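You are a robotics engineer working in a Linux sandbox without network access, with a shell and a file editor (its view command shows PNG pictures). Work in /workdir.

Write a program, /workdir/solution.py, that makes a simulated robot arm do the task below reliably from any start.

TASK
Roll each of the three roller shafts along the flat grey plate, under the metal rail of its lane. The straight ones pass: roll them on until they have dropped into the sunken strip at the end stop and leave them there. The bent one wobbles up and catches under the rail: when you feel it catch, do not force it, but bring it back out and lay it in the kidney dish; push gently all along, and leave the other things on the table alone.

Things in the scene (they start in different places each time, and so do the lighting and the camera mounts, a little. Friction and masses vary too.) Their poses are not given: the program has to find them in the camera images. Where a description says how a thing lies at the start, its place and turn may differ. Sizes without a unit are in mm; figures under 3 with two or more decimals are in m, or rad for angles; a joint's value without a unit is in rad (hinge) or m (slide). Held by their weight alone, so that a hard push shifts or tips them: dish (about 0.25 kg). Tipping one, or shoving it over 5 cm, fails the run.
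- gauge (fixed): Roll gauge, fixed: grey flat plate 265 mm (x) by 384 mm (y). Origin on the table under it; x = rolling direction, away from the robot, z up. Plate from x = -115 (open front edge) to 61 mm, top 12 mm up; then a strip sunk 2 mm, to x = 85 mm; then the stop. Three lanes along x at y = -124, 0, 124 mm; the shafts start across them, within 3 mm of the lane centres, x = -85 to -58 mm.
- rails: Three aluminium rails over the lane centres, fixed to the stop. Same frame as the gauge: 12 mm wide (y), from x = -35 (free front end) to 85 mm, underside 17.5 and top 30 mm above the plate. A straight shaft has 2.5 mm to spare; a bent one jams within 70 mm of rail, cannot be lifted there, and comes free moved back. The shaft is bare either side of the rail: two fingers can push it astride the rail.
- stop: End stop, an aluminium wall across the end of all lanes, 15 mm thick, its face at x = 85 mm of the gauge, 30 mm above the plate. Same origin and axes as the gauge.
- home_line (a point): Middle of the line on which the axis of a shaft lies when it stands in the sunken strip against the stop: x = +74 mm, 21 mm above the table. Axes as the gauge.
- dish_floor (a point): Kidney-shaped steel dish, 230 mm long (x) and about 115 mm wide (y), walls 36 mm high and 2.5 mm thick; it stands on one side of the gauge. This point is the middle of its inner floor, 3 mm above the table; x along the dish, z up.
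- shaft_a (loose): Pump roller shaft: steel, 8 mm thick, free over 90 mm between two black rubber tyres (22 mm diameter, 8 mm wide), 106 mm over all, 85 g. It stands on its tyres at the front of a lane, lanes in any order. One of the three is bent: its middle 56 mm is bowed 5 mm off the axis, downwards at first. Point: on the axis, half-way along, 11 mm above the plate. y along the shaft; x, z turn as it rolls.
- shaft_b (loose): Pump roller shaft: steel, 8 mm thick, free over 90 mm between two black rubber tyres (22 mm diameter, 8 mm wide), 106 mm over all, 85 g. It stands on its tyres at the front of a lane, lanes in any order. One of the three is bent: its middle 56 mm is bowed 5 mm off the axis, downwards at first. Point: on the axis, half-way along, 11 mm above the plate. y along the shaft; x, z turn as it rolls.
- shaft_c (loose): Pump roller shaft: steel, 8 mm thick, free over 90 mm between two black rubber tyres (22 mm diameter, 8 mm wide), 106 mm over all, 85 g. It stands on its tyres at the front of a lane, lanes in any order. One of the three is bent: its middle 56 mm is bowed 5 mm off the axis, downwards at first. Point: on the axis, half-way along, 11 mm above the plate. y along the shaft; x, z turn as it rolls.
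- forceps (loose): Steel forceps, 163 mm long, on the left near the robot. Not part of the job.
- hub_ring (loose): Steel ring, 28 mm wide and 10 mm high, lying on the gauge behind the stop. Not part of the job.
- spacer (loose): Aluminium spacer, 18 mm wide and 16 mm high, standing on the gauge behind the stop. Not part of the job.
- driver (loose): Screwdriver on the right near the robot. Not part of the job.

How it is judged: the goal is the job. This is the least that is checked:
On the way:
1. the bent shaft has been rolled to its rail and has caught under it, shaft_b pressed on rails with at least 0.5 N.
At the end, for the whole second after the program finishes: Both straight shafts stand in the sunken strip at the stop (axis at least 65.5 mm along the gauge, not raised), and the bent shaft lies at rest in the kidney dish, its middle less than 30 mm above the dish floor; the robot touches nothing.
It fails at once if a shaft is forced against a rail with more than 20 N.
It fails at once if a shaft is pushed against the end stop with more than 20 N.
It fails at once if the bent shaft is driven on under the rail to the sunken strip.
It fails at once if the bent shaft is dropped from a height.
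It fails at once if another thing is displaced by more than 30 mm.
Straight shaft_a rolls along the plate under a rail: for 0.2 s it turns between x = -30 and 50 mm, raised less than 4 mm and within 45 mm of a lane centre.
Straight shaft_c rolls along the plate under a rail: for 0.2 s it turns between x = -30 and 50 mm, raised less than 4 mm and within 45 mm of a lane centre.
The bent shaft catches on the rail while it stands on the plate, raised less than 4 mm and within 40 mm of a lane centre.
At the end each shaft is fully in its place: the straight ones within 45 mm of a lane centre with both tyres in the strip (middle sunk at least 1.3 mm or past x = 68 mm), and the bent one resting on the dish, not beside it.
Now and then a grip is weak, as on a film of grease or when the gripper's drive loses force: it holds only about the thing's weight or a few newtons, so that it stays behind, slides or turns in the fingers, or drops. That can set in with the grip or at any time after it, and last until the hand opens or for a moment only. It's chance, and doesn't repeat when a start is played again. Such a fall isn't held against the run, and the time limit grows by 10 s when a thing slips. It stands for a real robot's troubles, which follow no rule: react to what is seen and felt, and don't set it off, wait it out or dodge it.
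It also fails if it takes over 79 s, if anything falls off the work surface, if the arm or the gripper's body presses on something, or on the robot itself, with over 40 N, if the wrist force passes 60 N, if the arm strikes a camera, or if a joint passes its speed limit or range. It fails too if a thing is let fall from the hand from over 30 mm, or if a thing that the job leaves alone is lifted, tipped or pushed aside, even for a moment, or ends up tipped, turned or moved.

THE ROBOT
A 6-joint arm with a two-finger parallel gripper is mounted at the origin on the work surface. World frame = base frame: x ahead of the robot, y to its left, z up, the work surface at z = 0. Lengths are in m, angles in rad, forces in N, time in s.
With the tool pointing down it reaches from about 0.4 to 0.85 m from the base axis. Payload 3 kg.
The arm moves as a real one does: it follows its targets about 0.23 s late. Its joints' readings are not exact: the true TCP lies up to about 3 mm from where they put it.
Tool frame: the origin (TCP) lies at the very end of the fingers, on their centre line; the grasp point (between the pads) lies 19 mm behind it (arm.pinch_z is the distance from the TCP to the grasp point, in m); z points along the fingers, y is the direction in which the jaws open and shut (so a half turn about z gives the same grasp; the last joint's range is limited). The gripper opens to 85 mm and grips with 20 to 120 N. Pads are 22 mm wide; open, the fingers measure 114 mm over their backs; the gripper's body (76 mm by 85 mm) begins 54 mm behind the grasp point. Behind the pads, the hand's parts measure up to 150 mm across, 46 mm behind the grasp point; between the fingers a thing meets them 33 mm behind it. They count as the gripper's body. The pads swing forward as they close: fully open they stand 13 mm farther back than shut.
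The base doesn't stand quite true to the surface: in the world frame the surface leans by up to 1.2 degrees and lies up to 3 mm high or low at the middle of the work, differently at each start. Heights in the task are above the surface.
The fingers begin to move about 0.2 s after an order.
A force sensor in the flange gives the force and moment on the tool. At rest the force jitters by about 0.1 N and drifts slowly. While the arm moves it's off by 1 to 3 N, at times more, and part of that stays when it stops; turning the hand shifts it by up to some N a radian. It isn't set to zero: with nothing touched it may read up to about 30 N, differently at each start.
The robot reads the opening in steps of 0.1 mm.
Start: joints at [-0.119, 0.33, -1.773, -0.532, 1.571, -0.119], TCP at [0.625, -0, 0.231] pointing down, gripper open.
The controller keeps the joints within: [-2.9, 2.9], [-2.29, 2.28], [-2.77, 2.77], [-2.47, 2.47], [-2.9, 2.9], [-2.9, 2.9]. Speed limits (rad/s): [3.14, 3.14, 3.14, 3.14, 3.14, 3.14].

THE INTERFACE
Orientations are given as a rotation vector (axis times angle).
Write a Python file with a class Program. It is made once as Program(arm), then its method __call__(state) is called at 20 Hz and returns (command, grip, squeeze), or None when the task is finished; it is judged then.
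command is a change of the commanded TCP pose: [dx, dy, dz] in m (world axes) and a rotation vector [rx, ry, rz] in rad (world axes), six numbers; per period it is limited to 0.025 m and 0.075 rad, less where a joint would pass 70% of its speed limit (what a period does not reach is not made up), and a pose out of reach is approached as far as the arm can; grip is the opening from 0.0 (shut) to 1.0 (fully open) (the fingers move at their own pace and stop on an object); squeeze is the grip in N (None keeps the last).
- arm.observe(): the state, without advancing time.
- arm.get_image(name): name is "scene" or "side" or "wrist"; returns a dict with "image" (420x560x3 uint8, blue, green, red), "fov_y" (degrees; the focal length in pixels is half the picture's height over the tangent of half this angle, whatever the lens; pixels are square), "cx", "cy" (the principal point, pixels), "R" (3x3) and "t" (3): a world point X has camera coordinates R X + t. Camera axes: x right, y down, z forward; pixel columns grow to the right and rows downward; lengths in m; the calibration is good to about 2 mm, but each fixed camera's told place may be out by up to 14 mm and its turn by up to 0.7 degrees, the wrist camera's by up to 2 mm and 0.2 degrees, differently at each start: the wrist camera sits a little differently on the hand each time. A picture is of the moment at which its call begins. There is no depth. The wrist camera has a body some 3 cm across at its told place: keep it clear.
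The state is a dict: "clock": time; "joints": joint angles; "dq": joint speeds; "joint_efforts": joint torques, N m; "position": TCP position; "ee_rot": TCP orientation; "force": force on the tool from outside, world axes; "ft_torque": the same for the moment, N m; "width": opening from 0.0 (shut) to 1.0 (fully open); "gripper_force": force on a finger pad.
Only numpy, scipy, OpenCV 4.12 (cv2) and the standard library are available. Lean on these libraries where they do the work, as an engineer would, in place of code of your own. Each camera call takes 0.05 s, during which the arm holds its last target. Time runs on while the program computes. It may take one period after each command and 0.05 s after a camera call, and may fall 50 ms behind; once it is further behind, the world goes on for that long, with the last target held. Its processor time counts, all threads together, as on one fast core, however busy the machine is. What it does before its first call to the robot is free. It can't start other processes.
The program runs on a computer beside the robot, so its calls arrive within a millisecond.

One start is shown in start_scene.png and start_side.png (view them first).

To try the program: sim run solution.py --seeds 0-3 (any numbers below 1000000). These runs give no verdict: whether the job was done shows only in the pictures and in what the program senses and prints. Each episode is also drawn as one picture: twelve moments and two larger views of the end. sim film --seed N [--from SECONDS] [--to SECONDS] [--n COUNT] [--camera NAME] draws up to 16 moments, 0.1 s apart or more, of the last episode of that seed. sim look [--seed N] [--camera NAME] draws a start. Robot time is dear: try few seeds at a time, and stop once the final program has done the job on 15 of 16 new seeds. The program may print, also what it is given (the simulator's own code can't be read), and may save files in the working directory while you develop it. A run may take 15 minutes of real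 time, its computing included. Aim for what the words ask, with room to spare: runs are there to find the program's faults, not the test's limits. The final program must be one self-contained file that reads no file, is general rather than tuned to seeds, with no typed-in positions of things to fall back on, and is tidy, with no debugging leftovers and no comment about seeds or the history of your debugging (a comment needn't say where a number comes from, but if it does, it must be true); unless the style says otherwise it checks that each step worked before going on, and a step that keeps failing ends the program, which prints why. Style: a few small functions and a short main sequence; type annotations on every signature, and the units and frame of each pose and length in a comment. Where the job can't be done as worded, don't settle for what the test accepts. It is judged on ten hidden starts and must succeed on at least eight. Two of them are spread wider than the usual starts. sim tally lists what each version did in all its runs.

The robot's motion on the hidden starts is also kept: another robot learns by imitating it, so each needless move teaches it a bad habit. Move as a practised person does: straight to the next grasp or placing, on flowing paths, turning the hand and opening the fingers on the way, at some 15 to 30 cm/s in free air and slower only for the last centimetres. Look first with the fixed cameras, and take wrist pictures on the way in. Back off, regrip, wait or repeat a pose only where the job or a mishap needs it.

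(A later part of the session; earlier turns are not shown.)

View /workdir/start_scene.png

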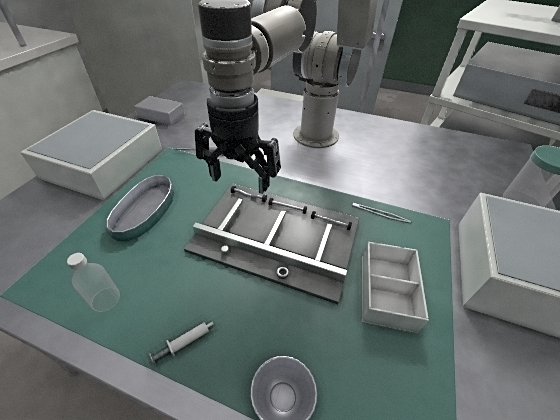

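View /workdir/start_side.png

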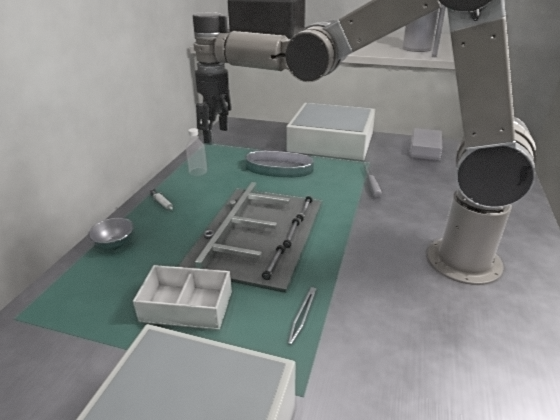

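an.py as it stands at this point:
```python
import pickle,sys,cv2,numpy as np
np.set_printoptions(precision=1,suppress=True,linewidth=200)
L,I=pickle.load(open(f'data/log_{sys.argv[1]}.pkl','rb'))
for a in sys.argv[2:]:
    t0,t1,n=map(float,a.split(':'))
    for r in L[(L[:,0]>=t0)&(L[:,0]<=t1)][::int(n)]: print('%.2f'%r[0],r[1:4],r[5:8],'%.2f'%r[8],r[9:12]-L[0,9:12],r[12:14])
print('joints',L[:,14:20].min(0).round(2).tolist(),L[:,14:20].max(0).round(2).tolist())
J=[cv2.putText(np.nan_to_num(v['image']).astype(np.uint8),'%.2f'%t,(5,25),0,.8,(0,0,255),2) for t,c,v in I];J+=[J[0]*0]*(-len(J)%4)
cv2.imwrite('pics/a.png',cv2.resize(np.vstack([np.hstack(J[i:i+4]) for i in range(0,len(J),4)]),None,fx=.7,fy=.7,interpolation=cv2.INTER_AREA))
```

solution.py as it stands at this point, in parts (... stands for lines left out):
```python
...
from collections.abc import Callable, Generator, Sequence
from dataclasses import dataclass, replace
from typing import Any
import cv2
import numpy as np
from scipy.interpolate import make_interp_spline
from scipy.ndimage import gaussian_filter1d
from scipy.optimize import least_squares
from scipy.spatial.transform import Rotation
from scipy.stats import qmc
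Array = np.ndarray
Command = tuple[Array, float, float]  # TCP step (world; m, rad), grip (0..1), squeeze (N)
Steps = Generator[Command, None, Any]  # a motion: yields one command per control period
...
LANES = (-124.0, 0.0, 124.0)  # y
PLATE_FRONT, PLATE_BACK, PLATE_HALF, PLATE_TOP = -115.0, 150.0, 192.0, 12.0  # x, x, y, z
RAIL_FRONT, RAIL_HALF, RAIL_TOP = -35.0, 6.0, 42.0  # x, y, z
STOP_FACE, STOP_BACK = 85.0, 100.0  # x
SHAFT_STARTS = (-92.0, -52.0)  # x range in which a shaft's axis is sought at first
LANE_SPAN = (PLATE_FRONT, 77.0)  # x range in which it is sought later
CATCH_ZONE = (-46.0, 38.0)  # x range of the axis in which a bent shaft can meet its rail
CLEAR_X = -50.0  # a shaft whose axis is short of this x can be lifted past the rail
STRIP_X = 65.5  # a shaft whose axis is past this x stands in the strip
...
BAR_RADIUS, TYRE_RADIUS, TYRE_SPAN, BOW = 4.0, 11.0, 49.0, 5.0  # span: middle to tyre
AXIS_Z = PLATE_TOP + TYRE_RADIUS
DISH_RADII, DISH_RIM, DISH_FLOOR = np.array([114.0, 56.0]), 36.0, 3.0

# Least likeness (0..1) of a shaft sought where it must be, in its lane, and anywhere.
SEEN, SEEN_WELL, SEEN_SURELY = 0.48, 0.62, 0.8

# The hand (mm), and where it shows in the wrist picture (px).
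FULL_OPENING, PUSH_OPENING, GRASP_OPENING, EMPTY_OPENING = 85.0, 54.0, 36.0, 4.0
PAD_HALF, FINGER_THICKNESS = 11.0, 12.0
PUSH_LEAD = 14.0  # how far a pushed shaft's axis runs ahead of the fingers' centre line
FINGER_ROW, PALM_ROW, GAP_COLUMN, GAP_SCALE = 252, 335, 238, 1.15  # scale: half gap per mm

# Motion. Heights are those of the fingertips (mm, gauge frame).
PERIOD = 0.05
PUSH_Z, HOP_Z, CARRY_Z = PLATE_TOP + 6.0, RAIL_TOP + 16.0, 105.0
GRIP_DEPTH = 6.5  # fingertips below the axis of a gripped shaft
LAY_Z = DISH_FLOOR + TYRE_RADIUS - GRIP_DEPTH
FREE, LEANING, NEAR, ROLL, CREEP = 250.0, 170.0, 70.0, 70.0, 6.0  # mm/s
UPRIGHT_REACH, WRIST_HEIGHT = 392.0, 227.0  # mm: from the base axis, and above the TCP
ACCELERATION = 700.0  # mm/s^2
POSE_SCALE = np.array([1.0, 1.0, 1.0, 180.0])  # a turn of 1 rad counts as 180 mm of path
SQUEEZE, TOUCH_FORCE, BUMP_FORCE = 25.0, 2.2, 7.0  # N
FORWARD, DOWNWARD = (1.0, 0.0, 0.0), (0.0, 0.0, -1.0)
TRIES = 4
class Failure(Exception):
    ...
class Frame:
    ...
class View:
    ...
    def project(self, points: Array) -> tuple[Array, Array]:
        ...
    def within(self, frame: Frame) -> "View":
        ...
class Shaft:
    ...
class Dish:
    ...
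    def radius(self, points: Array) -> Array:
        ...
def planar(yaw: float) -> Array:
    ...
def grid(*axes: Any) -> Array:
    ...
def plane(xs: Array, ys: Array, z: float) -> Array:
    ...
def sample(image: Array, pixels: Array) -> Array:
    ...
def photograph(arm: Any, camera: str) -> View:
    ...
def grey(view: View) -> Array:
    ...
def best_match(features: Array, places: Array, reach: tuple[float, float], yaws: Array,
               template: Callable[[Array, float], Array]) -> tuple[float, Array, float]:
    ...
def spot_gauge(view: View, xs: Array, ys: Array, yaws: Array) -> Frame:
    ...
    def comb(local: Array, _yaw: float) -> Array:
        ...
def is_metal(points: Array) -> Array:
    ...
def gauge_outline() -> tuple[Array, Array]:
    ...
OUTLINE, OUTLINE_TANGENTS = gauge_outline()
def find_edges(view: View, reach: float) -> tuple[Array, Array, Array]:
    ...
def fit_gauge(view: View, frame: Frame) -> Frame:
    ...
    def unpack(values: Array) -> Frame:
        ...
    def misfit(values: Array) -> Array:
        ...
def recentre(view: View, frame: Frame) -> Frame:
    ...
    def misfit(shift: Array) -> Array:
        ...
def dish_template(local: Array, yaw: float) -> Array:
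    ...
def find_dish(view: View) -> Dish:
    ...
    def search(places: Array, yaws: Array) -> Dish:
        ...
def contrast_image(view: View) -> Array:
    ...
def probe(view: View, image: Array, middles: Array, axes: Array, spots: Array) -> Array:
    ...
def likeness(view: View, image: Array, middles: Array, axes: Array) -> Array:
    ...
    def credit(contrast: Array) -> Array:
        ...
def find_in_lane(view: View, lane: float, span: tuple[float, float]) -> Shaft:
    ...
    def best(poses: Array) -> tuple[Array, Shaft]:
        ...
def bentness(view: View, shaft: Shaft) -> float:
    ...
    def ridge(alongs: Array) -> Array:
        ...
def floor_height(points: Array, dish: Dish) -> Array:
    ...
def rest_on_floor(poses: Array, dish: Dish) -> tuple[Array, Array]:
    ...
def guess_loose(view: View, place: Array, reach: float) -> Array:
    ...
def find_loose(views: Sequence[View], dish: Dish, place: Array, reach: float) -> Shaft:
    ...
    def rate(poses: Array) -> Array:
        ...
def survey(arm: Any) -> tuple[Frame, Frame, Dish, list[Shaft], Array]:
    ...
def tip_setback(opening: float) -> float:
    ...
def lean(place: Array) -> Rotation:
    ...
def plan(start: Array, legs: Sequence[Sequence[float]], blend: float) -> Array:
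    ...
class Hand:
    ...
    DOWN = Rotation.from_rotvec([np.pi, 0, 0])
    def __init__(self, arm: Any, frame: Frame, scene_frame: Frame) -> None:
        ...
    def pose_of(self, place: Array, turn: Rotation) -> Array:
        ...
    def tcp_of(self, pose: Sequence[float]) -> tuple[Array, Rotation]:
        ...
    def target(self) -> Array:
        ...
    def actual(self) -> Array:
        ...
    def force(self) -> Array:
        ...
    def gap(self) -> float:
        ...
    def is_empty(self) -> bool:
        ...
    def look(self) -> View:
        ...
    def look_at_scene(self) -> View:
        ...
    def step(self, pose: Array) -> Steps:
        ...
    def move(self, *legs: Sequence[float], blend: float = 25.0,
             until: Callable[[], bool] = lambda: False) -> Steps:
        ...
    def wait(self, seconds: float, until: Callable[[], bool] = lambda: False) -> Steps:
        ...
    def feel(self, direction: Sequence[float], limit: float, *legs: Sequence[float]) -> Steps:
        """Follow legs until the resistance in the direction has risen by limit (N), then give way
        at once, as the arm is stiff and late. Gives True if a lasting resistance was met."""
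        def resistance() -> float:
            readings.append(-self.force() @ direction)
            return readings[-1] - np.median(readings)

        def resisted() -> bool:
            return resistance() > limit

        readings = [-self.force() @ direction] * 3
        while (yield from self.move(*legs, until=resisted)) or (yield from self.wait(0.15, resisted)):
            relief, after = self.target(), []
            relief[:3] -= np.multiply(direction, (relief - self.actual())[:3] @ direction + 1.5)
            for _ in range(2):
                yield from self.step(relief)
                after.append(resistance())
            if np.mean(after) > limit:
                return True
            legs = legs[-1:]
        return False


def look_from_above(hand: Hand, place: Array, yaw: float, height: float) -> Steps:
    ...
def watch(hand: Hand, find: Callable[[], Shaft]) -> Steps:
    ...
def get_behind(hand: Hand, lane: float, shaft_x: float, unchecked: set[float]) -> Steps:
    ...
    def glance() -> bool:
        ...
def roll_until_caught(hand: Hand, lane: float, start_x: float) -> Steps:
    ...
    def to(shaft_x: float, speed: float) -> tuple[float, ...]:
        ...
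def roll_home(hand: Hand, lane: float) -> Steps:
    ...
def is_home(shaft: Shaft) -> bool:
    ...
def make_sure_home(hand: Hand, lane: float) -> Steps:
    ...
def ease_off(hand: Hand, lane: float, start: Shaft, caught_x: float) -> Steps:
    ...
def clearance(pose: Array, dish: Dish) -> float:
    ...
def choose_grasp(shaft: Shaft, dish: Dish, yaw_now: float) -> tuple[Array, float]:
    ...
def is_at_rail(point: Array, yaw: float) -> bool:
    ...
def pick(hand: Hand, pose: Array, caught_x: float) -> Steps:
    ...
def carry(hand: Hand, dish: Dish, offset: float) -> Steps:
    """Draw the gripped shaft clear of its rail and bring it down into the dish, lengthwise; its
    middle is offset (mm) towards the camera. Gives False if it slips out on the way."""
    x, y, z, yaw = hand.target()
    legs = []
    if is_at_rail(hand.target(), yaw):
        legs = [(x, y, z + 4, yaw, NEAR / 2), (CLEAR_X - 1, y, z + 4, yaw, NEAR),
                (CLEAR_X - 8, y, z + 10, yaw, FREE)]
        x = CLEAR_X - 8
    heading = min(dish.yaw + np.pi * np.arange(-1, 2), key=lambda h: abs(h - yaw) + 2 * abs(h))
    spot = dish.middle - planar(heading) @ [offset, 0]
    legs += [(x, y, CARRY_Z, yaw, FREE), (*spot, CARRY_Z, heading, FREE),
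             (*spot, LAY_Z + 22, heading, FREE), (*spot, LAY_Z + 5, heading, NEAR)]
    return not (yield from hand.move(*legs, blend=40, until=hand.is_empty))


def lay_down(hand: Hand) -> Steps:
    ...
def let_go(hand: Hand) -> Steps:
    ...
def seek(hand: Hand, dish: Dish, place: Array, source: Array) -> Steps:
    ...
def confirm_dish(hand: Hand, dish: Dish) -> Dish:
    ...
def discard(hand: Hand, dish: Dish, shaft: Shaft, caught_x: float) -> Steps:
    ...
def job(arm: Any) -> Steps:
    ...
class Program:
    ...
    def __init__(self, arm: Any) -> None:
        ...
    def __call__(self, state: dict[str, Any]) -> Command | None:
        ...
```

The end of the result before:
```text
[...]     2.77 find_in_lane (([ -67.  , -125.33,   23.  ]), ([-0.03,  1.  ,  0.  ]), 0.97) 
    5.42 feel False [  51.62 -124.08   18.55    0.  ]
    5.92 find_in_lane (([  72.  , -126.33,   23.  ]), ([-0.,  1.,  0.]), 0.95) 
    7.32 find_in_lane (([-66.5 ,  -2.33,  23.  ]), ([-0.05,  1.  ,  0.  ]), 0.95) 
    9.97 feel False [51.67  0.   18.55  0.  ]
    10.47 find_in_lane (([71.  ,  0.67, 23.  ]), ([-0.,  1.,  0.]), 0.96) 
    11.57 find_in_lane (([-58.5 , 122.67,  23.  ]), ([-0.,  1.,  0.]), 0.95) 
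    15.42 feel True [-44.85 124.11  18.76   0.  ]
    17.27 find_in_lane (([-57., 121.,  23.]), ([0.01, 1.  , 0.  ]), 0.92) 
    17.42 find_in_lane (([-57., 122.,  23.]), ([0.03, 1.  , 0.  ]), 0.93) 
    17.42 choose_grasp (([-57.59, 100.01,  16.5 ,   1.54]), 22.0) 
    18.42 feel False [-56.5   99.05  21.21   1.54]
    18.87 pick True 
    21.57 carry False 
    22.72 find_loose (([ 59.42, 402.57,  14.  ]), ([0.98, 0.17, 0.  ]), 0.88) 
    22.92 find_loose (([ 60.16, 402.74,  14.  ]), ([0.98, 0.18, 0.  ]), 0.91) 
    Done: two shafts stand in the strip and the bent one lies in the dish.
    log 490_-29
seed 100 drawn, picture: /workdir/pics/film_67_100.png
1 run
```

```bash
cd /workdir; python3 an.py 490_-29 2.3:3.8:2 7:8.3:2 15:15.8:2 19.9:22.2:1; sim film --seed 100 --from 20 --to 22.2 --n 12 --camera scene
```

```text
2.32 [ -97.9 -122.4   55.3] [ -65.4 -100.    85.5] 0.02 [-0.8  2.   1. ] [54.  0.]
2.42 [-100.  -124.    39.3] [ -76.9 -108.7   76.3] 0.01 [-0.2  1.2  1.6] [54.  0.]
2.52 [-100.  -124.    28.4] [ -87.2 -116.1   64.4] 0.01 [-0.2  0.5  0.8] [54.  0.]
2.62 [-100.  -124.    21.5] [ -92.9 -120.5   51.4] 0.00 [-0.6  0.3 -0.5] [54.  0.]
2.72 [-100. -124.   18.] [ -95.7 -122.5   39.8] 0.00 [-0.6  0.2  0.8] [54.  0.]
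2.87 [ -97.6 -124.2   18. ] [ -98.5 -123.7   27.4] 0.00 [-0.2  0.8  0.4] [54.  0.]
2.97 [ -90.6 -124.2   18. ] [ -98.9 -123.9   23. ] 0.00 [-1.   0.5  0.9] [54.  0.]
3.07 [ -83.6 -124.1   18. ] [ -97.3 -124.6   20.7] 0.00 [-0.4  0.5  0.9] [54.  0.]
3.17 [ -76.6 -124.1   18. ] [ -93.9 -126.2   19.6] 0.00 [-0.7 -0.   0.7] [54.  0.]
3.27 [ -69.6 -124.1   18. ] [ -91.2 -127.2   18.2] -0.00 [-1.7  0.3  0.6] [54.  0.]
3.37 [ -62.6 -124.1   18. ] [ -84.9 -126.7   17.9] -0.00 [-1.   1.5  0.6] [54.  0.]
3.47 [ -55.7 -124.1   18. ] [ -75.1 -126.8   19.8] -0.00 [-0.3  0.8  1.6] [54.  0.]
3.57 [ -48.7 -124.1   18. ] [ -67.5 -125.9   19.6] -0.00 [-0.3  0.9  0.4] [54.  0.]
3.67 [ -41.7 -124.1   18. ] [ -60.6 -125.1   18.8] -0.00 [-1.2 -0.2  1.1] [54.  0.]
3.77 [ -34.7 -124.1   18. ] [ -53.7 -124.5   18.2] -0.00 [-1.1  0.3  1.1] [54.   0.4]
7.02 [-99.    0.   32.8] [-81.3 -12.4  56.9] -0.00 [-0.4  0.8  0.2] [54.  0.]
7.12 [-99.    0.   24.8] [-88.4  -5.4  52.2] 0.00 [1.  1.  2.1] [54.  0.]
7.22 [-99.    0.   18.9] [-94.5  -1.8  41.9] 0.00 [-0.3  0.9  0.5] [54.  0.]
7.32 [-98.6  -0.4  18. ] [-96.5  -0.7  33.3] 0.00 [ 0.  -0.2  0.5] [54.  0.]
7.47 [-92.6  -0.4  18. ] [-97.7  -0.   24.2] 0.00 [-0.4  0.4  0.5] [54.  0.]
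7.57 [-85.7  -0.4  18. ] [-97.2  -0.1  21.2] 0.00 [-0.1  0.6  1.4] [54.  0.]
7.67 [-78.7  -0.4  18. ] [-93.9  -0.5  19.8] -0.00 [-0.8  0.2  0. ] [54.  0.]
7.77 [-71.8  -0.4  18. ] [-88.7  -1.1  19.2] -0.00 [-0.4  0.1  0.2] [54.  0.]
7.87 [-64.9  -0.3  18. ] [-82.9  -0.9  18.8] -0.00 [-0.9 -0.1  0.6] [54.  0.]
7.97 [-58.   -0.3  18. ] [-79.1  -0.4  17.7] -0.00 [-0.8  0.7  0.6] [54.  0.]
8.07 [-51.1  -0.3  18. ] [-73.   -0.2  17.5] -0.00 [-1.3  0.6  0.5] [54.  0.]
8.17 [-44.1  -0.3  18. ] [-63.3  -0.9  19.3] -0.00 [-1.6  0.6  0.7] [54.  0.]
8.27 [-37.2  -0.2  18. ] [-55.4  -1.1  19.6] -0.00 [-0.7  0.6  0.7] [54.  0.]
15.02 [-45.5 124.   18. ] [-46.8 124.1  18.8] 0.00 [-1.7  0.4  0.2] [54.   0.1]
15.12 [-44.9 124.   18. ] [-46.2 124.1  18.9] -0.00 [-2.1  0.8  0.4] [54.   0.5]
15.22 [-44.3 124.   18. ] [-45.6 124.1  18.9] -0.00 [-1.4 -0.1 -0.2] [54.   0.3]
15.32 [-46.6 124.   18. ] [-45.1 124.1  18.8] 0.00 [-4.3 -0.   0.7] [54.   1.7]
15.42 [-47.4 124.   18.3] [-44.9 124.1  18.8] 0.00 [-6.4  0.4  1.7] [54.   2.7]
15.52 [-52.9 124.   20.6] [-44.8 124.1  18.8] 0.00 [-6.5  0.3  1.7] [54.   2.7]
15.62 [-56.9 124.   27.1] [-44.8 124.1  18.8] 0.00 [-5.8  0.3  1.4] [54.   2.7]
15.72 [-57.7 124.   41.1] [-48.3 123.5  19.7] 0.00 [-0.1  0.9  0.1] [54.  0.]
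19.92 [-20.3 212.8 105. ] [-38.8 160.8 103.5] 1.26 [1.  2.  0.5] [ 6.5 26.3]
19.97 [-17.2 222.2 105. ] [-35.8 170.  104.1] 1.22 [2.4 1.7 1. ] [ 6.5 26.3]
20.02 [-14.1 231.5 105. ] [-32.7 179.1 104.5] 1.18 [0.9 2.4 0. ] [ 6.5 26.3]
20.07 [-11.  240.9 105. ] [-29.6 188.3 104.7] 1.14 [1.1 2.6 0.1] [ 6.5 26.3]
20.12 [ -7.9 250.3 105. ] [-26.5 197.6 104.8] 1.10 [ 0.8  3.3 -0.1] [ 6.5 26.3]
20.17 [ -4.8 259.6 105. ] [-23.4 206.9 104.9] 1.06 [-0.5  2.1 -1.4] [ 6.5 26.3]
20.22 [ -1.7 269.  105. ] [-20.3 216.2 105. ] 1.02 [ 0.8  1.1 -1.1] [ 6.5 26.3]
20.27 [  1.4 278.4 105. ] [-17.1 225.5 105. ] 0.97 [ 1.3  1.8 -0.9] [ 6.5 26.3]
20.32 [  4.5 287.8 105. ] [-14.  234.9 105. ] 0.93 [ 0.9  0.9 -0.3] [ 6.5 26.3]
20.37 [  7.6 297.1 105. ] [-10.9 244.2 105. ] 0.89 [ 1.1  1.1 -0.7] [ 6.5 26.3]
20.42 [ 10.7 306.5 105. ] [ -7.7 253.6 105. ] 0.85 [ 0.9  2.  -1. ] [ 6.5 26.3]
20.47 [ 13.8 315.9 105. ] [ -4.6 262.9 105. ] 0.81 [ 0.8  1.1 -0.2] [7.9 1.6]
20.52 [ 16.9 325.2 105. ] [ -1.4 272.3 105.1] 0.76 [0.3 0.9 0.6] [7.9 0.7]
20.57 [ 20.  334.6 105. ] [  1.7 281.7 105.1] 0.72 [ 2.4  2.2 -0.6] [7.9 1.7]
20.62 [ 23.1 344.  105. ] [  4.7 290.9 104.9] 0.68 [ 0.8  0.9 -1.3] [ 5.8 24.5]
20.67 [ 26.2 353.3 105. ] [  7.9 300.3 105. ] 0.64 [ 1.4  0.9 -0.4] [ 5.8 25.2]
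20.72 [ 29.3 362.7 105. ] [ 11.1 309.7 105. ] 0.60 [0.5 1.3 0.3] [ 5.8 25.2]
20.77 [ 32.4 372.1 104.9] [ 14.3 319.  105. ] 0.55 [ 0.7  0.3 -0.9] [ 5.8 25.2]
20.82 [ 35.4 381.1 103. ] [ 17.4 328.3 105. ] 0.51 [ 1.6  1.1 -0.8] [ 5.8 25.2]
20.87 [ 37.8 388.2  98.5] [ 20.6 337.7 105. ] 0.47 [ 0.6 -0.  -1.6] [ 5.8 25.2]
20.92 [ 39.4 393.3  91.6] [ 23.7 347.  104.9] 0.43 [-0.3  1.6 -0.9] [ 5.8 25.2]
20.97 [ 40.5 396.6  82. ] [ 26.7 356.5 104.4] 0.39 [-0.   1.4 -1. ] [ 5.8 25.2]
21.02 [ 41.  397.9  70. ] [ 29.7 365.2 103. ] 0.35 [ 0.5  1.1 -0.5] [ 5.8 25.2]
21.07 [ 41.  397.9  58.5] [ 32.2 373.1 100.2] 0.31 [-0.   0.9  0.7] [ 5.8 25.2]
21.12 [ 41.  397.9  48.8] [ 34.2 379.6  95.4] 0.28 [1.1 1.3 0.6] [ 5.8 25.1]
21.17 [ 41.  397.9  40.7] [ 34.6 384.1  87.4] 0.26 [0.1 1.3 0.4] [ 5.8 25.2]
21.22 [ 41.  397.9  34.5] [ 35.2 387.6  78.6] 0.24 [-0.9  1.2  0.3] [ 5.8 25.2]
21.27 [ 41.  397.9  29.9] [ 36.2 390.3  69.9] 0.23 [-0.6  0.6  0.7] [ 5.8 25.2]
21.32 [ 41.  397.9  26.4] [ 36.7 392.3  61.2] 0.23 [-1.5  0.4  2.4] [ 5.8 24.7]
21.37 [ 41.  397.9  22.9] [ 37.1 393.4  52.9] 0.22 [-0.6  0.5  1. ] [ 5.7 24.5]
21.42 [ 41.  397.9  19.4] [ 37.2 394.1  45.4] 0.22 [-0.9  1.2  0.7] [ 5.6 24.5]
21.47 [ 41.  397.9  16. ] [ 37.3 394.6  39.1] 0.21 [-1.1  0.8  0.6] [ 5.3 24.3]
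21.52 [ 41.  397.9  13.4] [ 37.9 395.2  33.9] 0.21 [-0.9  1.6  0.3] [ 4.3 23.1]
21.57 [ 41.  397.9  14.5] [ 38.7 395.8  30.8] 0.21 [-0.1  1.8  1.3] [0.2 0. ]
21.62 [ 41.  397.9  14.5] [ 39.4 396.3  26.8] 0.21 [-0.5  0.2  1.5] [0. 0.]
21.67 [ 41.  397.9  14.5] [ 39.8 396.6  23.2] 0.21 [0.  0.8 0.1] [0. 0.]
21.72 [ 41.  397.9  14.5] [ 40.5 397.4  21.2] 0.21 [-6.1 -2.  24.7] [ 0.  12.3]
21.77 [ 41.  397.9  14.5] [ 41.8 398.5  21.1] 0.21 [-5.3 -1.5 29.4] [ 0.  14.3]
21.82 [ 41.  397.9  14.5] [ 42.3 399.3  20.7] 0.21 [-8.4 -0.9 34.9] [ 5.9 17.3]
21.87 [ 41.  397.9  14.5] [ 42.5 399.4  20.2] 0.21 [ 4.1 -1.7 10.3] [13.2  2.6]
21.92 [ 41.  397.9  14.5] [ 41.8 398.9  18. ] 0.21 [-0.5  1.1 -0. ] [20.7  0. ]
21.97 [ 41.  397.9  15.4] [ 41.4 398.7  16.8] 0.21 [0.  0.6 0.9] [28.2  0. ]
22.02 [ 41.  397.9  17.9] [ 41.2 398.5  16.1] 0.21 [0.9 0.6 0.9] [35.1  0. ]
22.07 [ 41.  397.9  22.2] [ 41.1 398.5  15.8] 0.21 [0.6 0.8 0.8] [36.  0.]
22.12 [ 41.  397.9  28.2] [ 41.1 398.5  15.7] 0.21 [0.6 1.  1.1] [36.  0.]
22.17 [ 41.  397.9  36. ] [ 41.1 398.5  15.7] 0.21 [0.5 0.9 0.7] [36.  0.]
joints [-0.55, 0.24, -2.62, -1.68, 1.54, -1.45] [0.45, 0.88, -1.71, -0.52, 1.57, 0.36]
picture: /workdir/pics/part_1_100.png
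```

```bash
cd /workdir; python3 - <<'E'
s=open('solution.py').read()
def rep(a,b):
    global s
    assert a in s,a
    s=s.replace(a,b)
rep('''    return not (yield from hand.move(*legs, blend=40, until=hand.is_empty))
''','''    lost = yield from hand.move(*legs, blend=40, until=hand.is_empty)
    if lost:
        yield from hand.give_way(DOWNWARD)
    return not lost
''')
rep('''            relief, after = self.target(), []
            relief[:3] -= np.multiply(direction, (relief - self.actual())[:3] @ direction + 1.5)
            for _ in range(2):
                yield from self.step(relief)
                after.append(resistance())
            if np.mean(after) > limit:
''','''            yield from self.give_way(direction)
            first = resistance()
            yield from self.wait(PERIOD)
            if (first + resistance()) / 2 > limit:
''')
rep('''        """Follow legs until the resistance in the direction has risen by limit (N), then give way
        at once, as the arm is stiff and late. Gives True if a lasting resistance was met."""''','''        """Follow legs until the resistance in the direction has risen by limit (N), then give
        way. Gives True if the resistance was a lasting one, and goes on if it was not."""''')
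rep('''    def feel(''','''    def give_way(self, direction: Sequence[float]) -> Steps:
        """Take back the motion in the direction that the stiff, late arm has yet to make."""
        pose = self.target()
        pending = (pose - self.actual())[:3] @ direction
        pose[:3] -= np.multiply(direction, np.clip(pending + 1.5, 0, 18))
        yield from self.step(pose)

    def feel(''')
rep("85.0, 54.0, 36.0, 4.0","85.0, 54.0, 36.0, 4.5")
open('solution.py','w').write(s)
E
awk 'length>100{print FILENAME": "FNR": "length}' solution.py; wc -l solution.py; sed -n 1,105p solution.py
```

```bash
cd /workdir; sed -n '/^def survey/,$p' solution.py
```

```text
solution.py: 262: 101
solution.py: 359: 101
solution.py: 398: 110
solution.py: 494: 102
solution.py: 566: 102
solution.py: 669: 101
836 solution.py
"""Roll three shafts through a roll gauge and lay the bent one in the kidney dish.

Lengths are in mm, speeds in mm/s, angles in rad, forces in N and times in s. Points and
poses are in the gauge frame (origin on the table, x = rolling direction, z up) unless a
comment says world. Metres appear only where the robot's interface is read or written.
"""
from collections.abc import Callable, Generator, Sequence
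from dataclasses import dataclass, replace
from typing import Any

import cv2
import numpy as np
from scipy.interpolate import make_interp_spline
from scipy.ndimage import gaussian_filter1d
from scipy.optimize import least_squares
from scipy.spatial.transform import Rotation
from scipy.stats import qmc

Array = np.ndarray
Command = tuple[Array, float, float]  # TCP step (world; m, rad), grip (0..1), squeeze (N)
Steps = Generator[Command, None, Any]  # a motion: yields one command per control period

# The gauge (mm, gauge frame).
LANES = (-124.0, 0.0, 124.0)  # y
PLATE_FRONT, PLATE_BACK, PLATE_HALF, PLATE_TOP = -115.0, 150.0, 192.0, 12.0  # x, x, y, z
RAIL_FRONT, RAIL_HALF, RAIL_TOP = -35.0, 6.0, 42.0  # x, y, z
STOP_FACE, STOP_BACK = 85.0, 100.0  # x
SHAFT_STARTS = (-92.0, -52.0)  # x range in which a shaft's axis is sought at first
LANE_SPAN = (PLATE_FRONT, 77.0)  # x range in which it is sought later
CATCH_ZONE = (-46.0, 38.0)  # x range of the axis in which a bent shaft can meet its rail
CLEAR_X = -50.0  # a shaft whose axis is short of this x can be lifted past the rail
STRIP_X = 65.5  # a shaft whose axis is past this x stands in the strip

# Shaft and dish (mm).
BAR_RADIUS, TYRE_RADIUS, TYRE_SPAN, BOW = 4.0, 11.0, 49.0, 5.0  # span: middle to tyre
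AXIS_Z = PLATE_TOP + TYRE_RADIUS
DISH_RADII, DISH_RIM, DISH_FLOOR = np.array([114.0, 56.0]), 36.0, 3.0

# Least likeness (0..1) of a shaft sought where it must be, in its lane, and anywhere.
SEEN, SEEN_WELL, SEEN_SURELY = 0.48, 0.62, 0.8

# The hand (mm), and where it shows in the wrist picture (px).
FULL_OPENING, PUSH_OPENING, GRASP_OPENING, EMPTY_OPENING = 85.0, 54.0, 36.0, 4.5
PAD_HALF, FINGER_THICKNESS = 11.0, 12.0
PUSH_LEAD = 14.0  # how far a pushed shaft's axis runs ahead of the fingers' centre line
FINGER_ROW, PALM_ROW, GAP_COLUMN, GAP_SCALE = 252, 335, 238, 1.15  # scale: half gap per mm

# Motion. Heights are those of the fingertips (mm, gauge frame).
PERIOD = 0.05
PUSH_Z, HOP_Z, CARRY_Z = PLATE_TOP + 6.0, RAIL_TOP + 16.0, 105.0
GRIP_DEPTH = 6.5  # fingertips below the axis of a gripped shaft
LAY_Z = DISH_FLOOR + TYRE_RADIUS - GRIP_DEPTH
FREE, LEANING, NEAR, ROLL, CREEP = 250.0, 170.0, 70.0, 70.0, 6.0  # mm/s
UPRIGHT_REACH, WRIST_HEIGHT = 392.0, 227.0  # mm: from the base axis, and above the TCP
ACCELERATION = 700.0  # mm/s^2
POSE_SCALE = np.array([1.0, 1.0, 1.0, 180.0])  # a turn of 1 rad counts as 180 mm of path
SQUEEZE, TOUCH_FORCE, BUMP_FORCE = 25.0, 2.2, 7.0  # N
FORWARD, DOWNWARD = (1.0, 0.0, 0.0), (0.0, 0.0, -1.0)
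TRIES = 4


class Failure(Exception):
    """A step that did not work, with the reason."""


@dataclass
class Frame:
    """Pose of the gauge in the world frame (origin in mm)."""
    turn: Rotation
    origin: Array


@dataclass
class View:
    """A picture; a point X (mm) has the camera coordinates R X + t. Focal and centre in px."""
    image: Array
    R: Array
    t: Array
    focal: float
    centre: Array

    def project(self, points: Array) -> tuple[Array, Array]:
        """Pixels of the points (mm), and the scale there in px per mm."""
        local = points @ self.R.T + self.t
        scale = self.focal / np.maximum(local[..., 2:], 1.0)
        return local[..., :2] * scale + self.centre, scale

    def within(self, frame: Frame) -> "View":
        """This world view, made to take points in the given frame."""
        return replace(self, R=self.R @ frame.turn.as_matrix(), t=self.R @ frame.origin + self.t)


@dataclass
class Shaft:
    """A shaft as seen: its middle (mm), the unit vector along it, and the likeness (0..1)."""
    middle: Array
    axis: Array
    likeness: float


@dataclass
class Dish:
    """The dish as seen: middle (x, y in mm), heading of its long axis (rad), and likeness."""
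    middle: Array
    yaw: float
```

```text
def survey(arm: Any) -> tuple[Frame, Frame, Dish, list[Shaft], Array]:
    """The first look. Gives the gauge's world pose by the wrist camera and by the scene camera,
    the dish, the shaft of each lane, and how bent each seems (0..1; 0.5 if it is half hidden)."""
    scene, wrist = photograph(arm, "scene"), photograph(arm, "wrist")
    rough = spot_gauge(scene, np.arange(230, 950, 4), np.arange(-460, 460, 4),
                       np.radians(np.arange(-36, 37, 2)))
    by_scene = fit_gauge(scene, rough)
    x, y, _ = by_scene.origin
    rough = spot_gauge(wrist, x + np.arange(-210, 210, 3), y + np.arange(-260, 260, 3),
                       by_scene.turn.as_rotvec()[2] + np.radians([-1, 0, 1]))
    scene = scene.within(by_scene)
    shafts = [find_in_lane(scene, lane, SHAFT_STARTS) for lane in LANES]
    bends = [bentness(scene, shaft) if shaft.likeness > SEEN_SURELY else 0.5 for shaft in shafts]
    return fit_gauge(wrist, rough), by_scene, find_dish(scene), shafts, np.clip(np.abs(bends), 0, 1)


# ---------------------------------------------------------------- moving

def tip_setback(opening: float) -> float:
    """How far (mm) the fingertips stand behind the TCP at an opening (mm): they swing on links."""
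    return 58.0 - np.sqrt(57.0 ** 2 - (opening / 2 - 5.5) ** 2)


def lean(place: Array) -> Rotation:
    """Tilt of the hand at a TCP place (world, mm). Close to the base it leans its wrist outwards,
    which keeps the elbow off its limit."""
    radius = np.linalg.norm(place[:2])
    angle = np.clip((UPRIGHT_REACH - radius) / WRIST_HEIGHT, 0.0, 0.3)
    return Rotation.from_rotvec(angle * np.array([-place[1], place[0], 0.0]) / radius)


def plan(start: Array, legs: Sequence[Sequence[float]], blend: float) -> Array:
    """Poses, one per period, from rest to rest along legs (x, y, z, yaw, speed) whose corners
    are rounded over up to blend (mm)."""
    corners = np.vstack([start, np.array(legs)[:, :4]]) * POSE_SCALE
    lengths = np.linalg.norm(np.diff(corners, axis=0), axis=1) + 1e-6
    ends = np.r_[0, np.cumsum(lengths)]
    along = np.linspace(0, ends[-1], int(2 * ends[-1]) + 5)
    path = make_interp_spline(ends, corners, k=1)(along)
    headings = np.diff(corners, axis=0) / lengths[:, None]
    for i in range(1, len(legs)):
        radius = min(blend, lengths[i - 1] / 2, lengths[i] / 2)
        bulge = np.maximum(radius - np.abs(along - ends[i]), 0) ** 2 / (4 * radius)
        path += np.outer(bulge, headings[i] - headings[i - 1])
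    gaps = np.linalg.norm(np.diff(path, axis=0), axis=1) + 1e-9
    bends = np.linalg.norm(np.diff(np.diff(path, axis=0) / gaps[:, None], axis=0), axis=1)
    speed = np.array(legs)[np.searchsorted(ends[1:-1], along), 4]
    speed = np.minimum(speed, np.r_[0, np.sqrt(2 * ACCELERATION * gaps[1:] / (bends + 1e-9)), 0])
    ramp = 2 * ACCELERATION * np.r_[0, np.cumsum(gaps)]
    speeding = np.minimum.accumulate(speed ** 2 - ramp) + ramp
    braking = np.minimum.accumulate((speed ** 2 + ramp)[::-1])[::-1] - ramp
    speed = np.sqrt(np.maximum(np.minimum(speeding, braking), 1e-9))
    times = np.r_[0, np.cumsum(2 * gaps / (speed[1:] + speed[:-1]))]
    ticks = np.linspace(0, times[-1], int(np.ceil(times[-1] / PERIOD)) + 1)[1:]
    return make_interp_spline(times, path, k=1)(ticks) / POSE_SCALE


class Hand:
    """The hand, pointing down at the gauge. A pose is x, y, z (mm, gauge frame) of the point
    between the fingertips, and yaw (rad): at 0 the jaws open along y and the camera is at +x."""
    DOWN = Rotation.from_rotvec([np.pi, 0, 0])

    def __init__(self, arm: Any, frame: Frame, scene_frame: Frame) -> None:
        self.arm, self.frame, self.scene_frame = arm, frame, scene_frame
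        self.state = arm.observe()
        self.sent_place = 1000 * np.array(self.state["position"])  # commanded TCP (world, mm)
        self.sent_turn = Rotation.from_rotvec(self.state["ee_rot"])
        self.opening = FULL_OPENING  # commanded (mm)

    def pose_of(self, place: Array, turn: Rotation) -> Array:
        """The pose that belongs to a TCP place (world, mm) and turn."""
        back, tilt = self.frame.turn.inv(), lean(place)
        rise = tip_setback(self.opening) - PAD_HALF * tilt.magnitude()
        tips = back.apply(place - self.frame.origin) + [0, 0, rise]
        return np.append(tips, (back * tilt.inv() * turn * self.DOWN).as_rotvec()[2])

    def tcp_of(self, pose: Sequence[float]) -> tuple[Array, Rotation]:
        """The TCP place (world, mm) and turn that belong to a pose."""
        up = self.frame.turn.apply([0, 0, 1])
        place = self.frame.origin + self.frame.turn.apply(pose[:3]) - tip_setback(self.opening) * up
        place += PAD_HALF * lean(place).magnitude() * up
        return place, lean(place) * self.frame.turn * Rotation.from_euler("z", pose[3]) * self.DOWN

    def target(self) -> Array:
        return self.pose_of(self.sent_place, self.sent_turn)

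    def actual(self) -> Array:
        return self.pose_of(1000 * self.state["position"], Rotation.from_rotvec(self.state["ee_rot"]))

    def force(self) -> Array:
        """Force reading (N, gauge axes), with the sensor's offset still in it."""
        return self.frame.turn.inv().apply(self.state["force"])

    def gap(self) -> float:
        """Measured opening (mm)."""
        return self.state["width"] * FULL_OPENING

    def is_empty(self) -> bool:
        return self.gap() < EMPTY_OPENING

    def look(self) -> View:
        """A wrist picture for points in the gauge frame, NaN where the hand is in the way."""
        view = photograph(self.arm, "wrist")
        half_gap = int(GAP_SCALE * self.gap())
        view.image[FINGER_ROW:, :GAP_COLUMN - half_gap] = np.nan
        view.image[FINGER_ROW:, GAP_COLUMN + half_gap:] = np.nan
        view.image[PALM_ROW:] = np.nan
        return view.within(self.frame)

    def look_at_scene(self) -> View:
        """A scene picture for points in the gauge frame."""
        return photograph(self.arm, "scene").within(self.scene_frame)

    def step(self, pose: Array) -> Steps:
        """Command a pose for one period."""
        place, turn = self.tcp_of(pose)
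        change = np.r_[(place - self.sent_place) / 1000, (turn * self.sent_turn.inv()).as_rotvec()]
        self.sent_place, self.sent_turn = place, turn
        yield change, self.opening / FULL_OPENING, SQUEEZE
        self.state = self.arm.observe()

    def move(self, *legs: Sequence[float], blend: float = 25.0,
             until: Callable[[], bool] = lambda: False) -> Steps:
        """Follow legs (x, y, z, yaw, speed). Gives True if the condition cut the motion short."""
        start = self.target()
        if any(lean(self.tcp_of(pose)[0]).magnitude() > 0 for pose in (start, *legs)):
            legs = tuple((*leg[:4], min(leg[4], LEANING)) for leg in legs)
        for pose in plan(start, legs, blend):
            yield from self.step(pose)
            if until():
                return True
        return False

    def wait(self, seconds: float, until: Callable[[], bool] = lambda: False) -> Steps:
        """Hold the target. Gives True if the condition ended the wait."""
        for _ in range(round(seconds / PERIOD)):
            yield from self.step(self.target())
            if until():
                return True
        return False

    def give_way(self, direction: Sequence[float]) -> Steps:
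        """Take back the motion in the direction that the stiff, late arm has yet to make."""
        pose = self.target()
        pending = (pose - self.actual())[:3] @ direction
        pose[:3] -= np.multiply(direction, np.clip(pending + 1.5, 0, 18))
        yield from self.step(pose)

    def feel(self, direction: Sequence[float], limit: float, *legs: Sequence[float]) -> Steps:
        """Follow legs until the resistance in the direction has risen by limit (N), then give
        way. Gives True if the resistance was a lasting one, and goes on if it was not."""
        def resistance() -> float:
            readings.append(-self.force() @ direction)
            return readings[-1] - np.median(readings)

        def resisted() -> bool:
            return resistance() > limit

        readings = [-self.force() @ direction] * 3
        while (yield from self.move(*legs, until=resisted)) or (yield from self.wait(0.15, resisted)):
            yield from self.give_way(direction)
            first = resistance()
            yield from self.wait(PERIOD)
            if (first + resistance()) / 2 > limit:
                return True
            legs = legs[-1:]
        return False


def look_from_above(hand: Hand, place: Array, yaw: float, height: float) -> Steps:
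    """Rise to where, at that height (mm), the wrist camera sees all round a place (x, y in mm)."""
    x, y, z, yaw_now = hand.target()
    post = place - planar(yaw) @ [0.15 * height + 30, 0]
    yield from hand.move((x, y, max(z + 5, HOP_Z), yaw_now, FREE), (*post, height, yaw, FREE))


def watch(hand: Hand, find: Callable[[], Shaft]) -> Steps:
    """Look for a shaft until it is twice running in the same place, and give it."""
    shaft = find()
    for _ in range(8):
        yield from hand.wait(0.1)
        before, shaft = shaft, find()
        rolled = np.cross(shaft.middle - before.middle, shaft.axis)[2]
        if abs(rolled) < 1.8 or max(before.likeness, shaft.likeness) < SEEN_WELL:
            break
    return shaft


# ---------------------------------------------------------------- rolling

def get_behind(hand: Hand, lane: float, shaft_x: float, unchecked: set[float]) -> Steps:
    """Hop over the rails and lower the fingers behind the shaft expected at shaft_x in the lane
    (y; both mm). Gives the shaft as seen from there. The lane that the hand rises from is struck
    off the unchecked ones if a picture on the way up shows its shaft in the strip."""
    def glance() -> bool:
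        if left and hand.actual()[0] < x - 10:
            rolled = left.pop()
            if is_home(find_in_lane(hand.look(), rolled, (x, LANE_SPAN[1]))):
                unchecked.remove(rolled)
        return False

    hand.opening = PUSH_OPENING
    x, y, z, yaw = hand.target()
    left = [other for other in unchecked if abs(other - y) < RAIL_HALF]
    start = shaft_x - TYRE_RADIUS - PAD_HALF - 7
    rise = [(x - 25, y, HOP_Z, yaw, FREE)] if z < RAIL_TOP else []
    yield from hand.move(*rise, (start, lane, HOP_Z, 0, FREE), (start, lane, PUSH_Z + 10, 0, FREE),
                         (start, lane, PUSH_Z, 0, NEAR), until=glance)
    view = hand.look()
    shaft = find_in_lane(view, lane, (shaft_x - 10, shaft_x + 42))
    if shaft.likeness < SEEN:
        raise Failure(f"no shaft is seen ahead of the fingers in the lane at y = {lane:.0f} mm")
    hand.frame = recentre(view, hand.frame)
    return shaft


def roll_until_caught(hand: Hand, lane: float, start_x: float) -> Steps:
    """Roll a shaft from start_x along the lane (y; both mm), creeping wherever a bow could meet
    the rail. Gives True if it catches."""
    def to(shaft_x: float, speed: float) -> tuple[float, ...]:
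        return shaft_x - PUSH_LEAD, lane, PUSH_Z, 0, speed

    yield from hand.move(to(CATCH_ZONE[0], ROLL / 2))
    # A bow that is already sinking at the rail's mouth may dive under it, and is low for a while.
    low_from, low_to = start_x + TYRE_RADIUS * np.radians([280, 420])
    dive = [to(low_from, CREEP), to(low_to, ROLL / 2)] if low_from < RAIL_FRONT + 11 else []
    return (yield from hand.feel(FORWARD, TOUCH_FORCE, *dive, to(CATCH_ZONE[1], CREEP)))


def roll_home(hand: Hand, lane: float) -> Steps:
    """Roll a straight shaft along the lane (y, mm) over the edge of the strip. The fingers halt
    well short of pressing it on the stop: it drops the last bit by itself."""
    end = STRIP_X + 2.5 - PUSH_LEAD
    if (yield from hand.feel(FORWARD, BUMP_FORCE, (end - 10, lane, PUSH_Z, 0, ROLL),
                             (end, lane, PUSH_Z, 0, ROLL / 2))):
        raise Failure(f"a straight shaft is blocked in the lane at y = {lane:.0f} mm")


def is_home(shaft: Shaft) -> bool:
    return shaft.likeness > SEEN and shaft.middle[0] > STRIP_X


def make_sure_home(hand: Hand, lane: float) -> Steps:
    """Look along the whole lane (y, mm) and roll its shaft again if it is short of the strip."""
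    for _ in range(TRIES):
        yield from look_from_above(hand, np.array([0.0, lane]), 0.0, CARRY_Z)
        shaft = yield from watch(hand, lambda: find_in_lane(hand.look(), lane, LANE_SPAN))
        if is_home(shaft):
            return
        if shaft.likeness < SEEN_WELL:
            break
        yield from get_behind(hand, lane, shaft.middle[0], set())
        yield from roll_home(hand, lane)
    raise Failure(f"the shaft of the lane at y = {lane:.0f} mm is not seen in the strip")


def ease_off(hand: Hand, lane: float, start: Shaft, caught_x: float) -> Steps:
    """Back off from the shaft caught at caught_x in the lane (y; both mm) and turn the hand above
    it, on the roomier side of the rail. Gives the shaft at rest: it may roll back by itself."""
    x = hand.target()[0]
    side = 1.0 if start.middle[1] > lane else -1.0
    yield from hand.move((x - 10, lane, PUSH_Z + 4, 0, ROLL), (x - 12, lane, HOP_Z, 0, FREE),
                         (caught_x - 12, lane + side * 24, HOP_Z, -side * np.pi / 2, FREE), blend=12)
    span = (start.middle[0] - 25, min(caught_x + 40, STRIP_X))
    return (yield from watch(hand, lambda: find_in_lane(hand.look(), lane, span)))


# ---------------------------------------------------------------- taking the bent shaft away

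def clearance(pose: Array, dish: Dish) -> float:
    """Room (mm, up to 6) from the open fingers at a pose to rails, stop, plate and dish wall."""
    halves = np.array([PAD_HALF, GRASP_OPENING / 2 + FINGER_THICKNESS])
    area = grid(*(np.arange(-half - 6, half + 6.1) for half in halves))
    points = pose[:2] + area @ planar(pose[3]).T
    wall = np.abs(dish.radius(points) - 1) < 0.05
    blocked = is_metal(points) | wall | (floor_height(points, dish) > pose[2] - 2)
    return float(np.min((np.abs(area) - halves).max(-1)[blocked] - 1, initial=6))


def choose_grasp(shaft: Shaft, dish: Dish, yaw_now: float) -> tuple[Array, float]:
    """The grasp pose with most room and least turning, and how far (mm) the shaft's middle then
    lies towards the camera. It is beside the middle, where the bow hangs too low to be gripped."""
    middle = shaft.middle - [0, 0, GRIP_DEPTH]
    options = []
    for axis in (shaft.axis, -shaft.axis):
        yaw = np.arctan2(axis[1], axis[0])
        for offset in (*range(8, 31, 2), *range(-8, -31, -2)) if abs(yaw) < 1.75 else ():
            pose = np.append(middle - offset * axis, yaw)
            cost = abs(yaw - yaw_now) + 0.1 * abs(abs(offset) - 20) + (offset < 0)
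            options.append((cost - 2 * clearance(pose, dish), pose, float(offset)))
    _, pose, offset = min(options, key=lambda option: option[0])
    if clearance(pose, dish) < 0:
        raise Failure("the bent shaft lies where the fingers have no room to grip it")
    return pose, offset


def is_at_rail(point: Array, yaw: float) -> bool:
    """Whether a shaft through the point (mm), heading yaw, stands across a lane at its rail."""
    x, y, z = point[:3]
    return CLEAR_X < x < STOP_FACE and abs(y) < PLATE_HALF and z < AXIS_Z and abs(np.cos(yaw)) < 0.5


def pick(hand: Hand, pose: Array, caught_x: float) -> Steps:
    """Grip the shaft at the grasp pose; gives True if it is held. If it still stands where it
    caught (x, mm), the jaws are set off so that in closing they roll it back, free of the rail."""
    x, y, z, yaw = pose
    back = 0.0
    if is_at_rail(pose, yaw) and x < caught_x + 8:
        back = np.clip(x - max(caught_x - 20, CLEAR_X - 4), 0, 17)
    hand.opening = max(GRASP_OPENING, 2 * (back + 12))
    x -= back
    z += tip_setback(hand.opening) - tip_setback(2 * BAR_RADIUS)
    above = min(hand.target()[2] - 6, z + 60)
    if (yield from hand.feel(DOWNWARD, BUMP_FORCE, (x, y, above, yaw, FREE),
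                             (x, y, z + 12, yaw, FREE), (x, y, z, yaw, NEAR / 2))):
        return False
    hand.opening = 0.0
    yield from hand.wait(1.0, until=lambda: hand.gap() < 2 * BAR_RADIUS + BOW)
    yield from hand.wait(0.05)
    return not hand.is_empty()


def carry(hand: Hand, dish: Dish, offset: float) -> Steps:
    """Draw the gripped shaft clear of its rail and bring it down into the dish, lengthwise; its
    middle is offset (mm) towards the camera. Gives False if it slips out on the way."""
    x, y, z, yaw = hand.target()
    legs = []
    if is_at_rail(hand.target(), yaw):
        legs = [(x, y, z + 4, yaw, NEAR / 2), (CLEAR_X - 1, y, z + 4, yaw, NEAR),
                (CLEAR_X - 8, y, z + 10, yaw, FREE)]
        x = CLEAR_X - 8
    heading = min(dish.yaw + np.pi * np.arange(-1, 2), key=lambda h: abs(h - yaw) + 2 * abs(h))
    spot = dish.middle - planar(heading) @ [offset, 0]
    legs += [(x, y, CARRY_Z, yaw, FREE), (*spot, CARRY_Z, heading, FREE),
             (*spot, LAY_Z + 22, heading, FREE), (*spot, LAY_Z + 5, heading, NEAR)]
    lost = yield from hand.move(*legs, blend=40, until=hand.is_empty)
    if lost:
        yield from hand.give_way(DOWNWARD)
    return not lost


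def lay_down(hand: Hand) -> Steps:
    """Lower the shaft until it touches the dish's floor."""
    x, y, _, yaw = hand.target()
    yield from hand.feel(DOWNWARD, 1.5 * TOUCH_FORCE, (x, y, LAY_Z - 6, yaw, 1.3 * CREEP))


def let_go(hand: Hand) -> Steps:
    """Open the fingers and wait until they are clear of what they held."""
    hand.opening = GRASP_OPENING
    if not (yield from hand.wait(1.5, until=lambda: hand.gap() > GRASP_OPENING - 12)):
        raise Failure("the fingers do not open")


def seek(hand: Hand, dish: Dish, place: Array, source: Array) -> Steps:
    """Look for the bent shaft around the place where it left the hand, then from higher up and
    back towards the source it came from (both x, y in mm). Gives the shaft at rest."""
    for height, share in ((CARRY_Z, 0.0), (190.0, 0.1), (300.0, 0.5)):
        centre = place + share * (source - place)
        yield from look_from_above(hand, centre, hand.target()[3], height)
        shaft = yield from watch(hand, lambda: find_loose(
            [hand.look(), hand.look_at_scene()], dish, centre, height + 40))
        if shaft.likeness > SEEN_SURELY:
            return shaft
    raise Failure("the bent shaft is nowhere to be seen")


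def confirm_dish(hand: Hand, dish: Dish) -> Dish:
    """The dish, sought again if the first look was poor: the hand may have hidden it then."""
    if dish.likeness < 0.72:
        dish = max(dish, find_dish(hand.look_at_scene()), key=lambda found: found.likeness)
    if dish.likeness < 0.63:
        raise Failure("the dish was not found in the pictures")
    return dish


def discard(hand: Hand, dish: Dish, shaft: Shaft, caught_x: float) -> Steps:
    """Put the shaft that caught at caught_x (mm) in the dish; if it slips, pick it up again."""
    if shaft.likeness < SEEN_WELL:
        shaft = yield from seek(hand, dish, hand.target()[:2], shaft.middle[:2])
    for _ in range(TRIES):
        pose, offset = choose_grasp(shaft, dish, hand.target()[3])
        if (yield from pick(hand, pose, caught_x)) and (yield from carry(hand, dish, offset)):
            yield from lay_down(hand)
        last = hand.actual()
        yield from let_go(hand)
        shaft = yield from seek(hand, dish, last[:2] + planar(last[3]) @ [offset, 0], pose[:2])
        if dish.radius(shaft.middle) < 0.9 and shaft.middle[2] < DISH_FLOOR + 2 * TYRE_RADIUS:
            return
    raise Failure(f"the bent shaft is not in the dish after {TRIES} tries")


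def job(arm: Any) -> Steps:
    """The straight-looking shafts come first, so that the bent one is carried over empty lanes."""
    frame, scene_frame, dish, shafts, bends = survey(arm)
    hand = Hand(arm, frame, scene_frame)
    last, may_be_bent = int(bends.argmax()), bends > min(0.55, bends.max() - 0.35)
    unchecked: set[float] = set()
    for i in sorted(range(len(LANES)), key=lambda i: -abs(i - last)):
        lane = LANES[i]
        start_x = shafts[i].middle[0] if shafts[i].likeness > SEEN_SURELY else SHAFT_STARTS[0]
        shaft = yield from get_behind(hand, lane, start_x, unchecked)
        if may_be_bent[i] and (yield from roll_until_caught(hand, lane, shaft.middle[0])):
            may_be_bent[:] = False
            caught_x = hand.actual()[0] + PUSH_LEAD
            shaft = yield from ease_off(hand, lane, shaft, caught_x)
            yield from discard(hand, confirm_dish(hand, dish), shaft, caught_x)
        elif may_be_bent[i] and i == last:
            raise Failure("the last shaft must be the bent one, but it was not felt to catch")
        else:
            yield from roll_home(hand, lane)
            unchecked.add(lane)
    for lane in unchecked:
        yield from make_sure_home(hand, lane)
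    print("Done: two shafts stand in the strip and the bent one lies in the dish.")


class Program:
    """Runs the job one control period at a time."""

    def __init__(self, arm: Any) -> None:
        cv2.setNumThreads(1)
        self.steps = job(arm)

    def __call__(self, state: dict[str, Any]) -> Command | None:
        try:
            return next(self.steps, None)
        except Failure as failure:
            print(f"Stopped at {state['clock']:.1f} s: {failure}")
            return None
```

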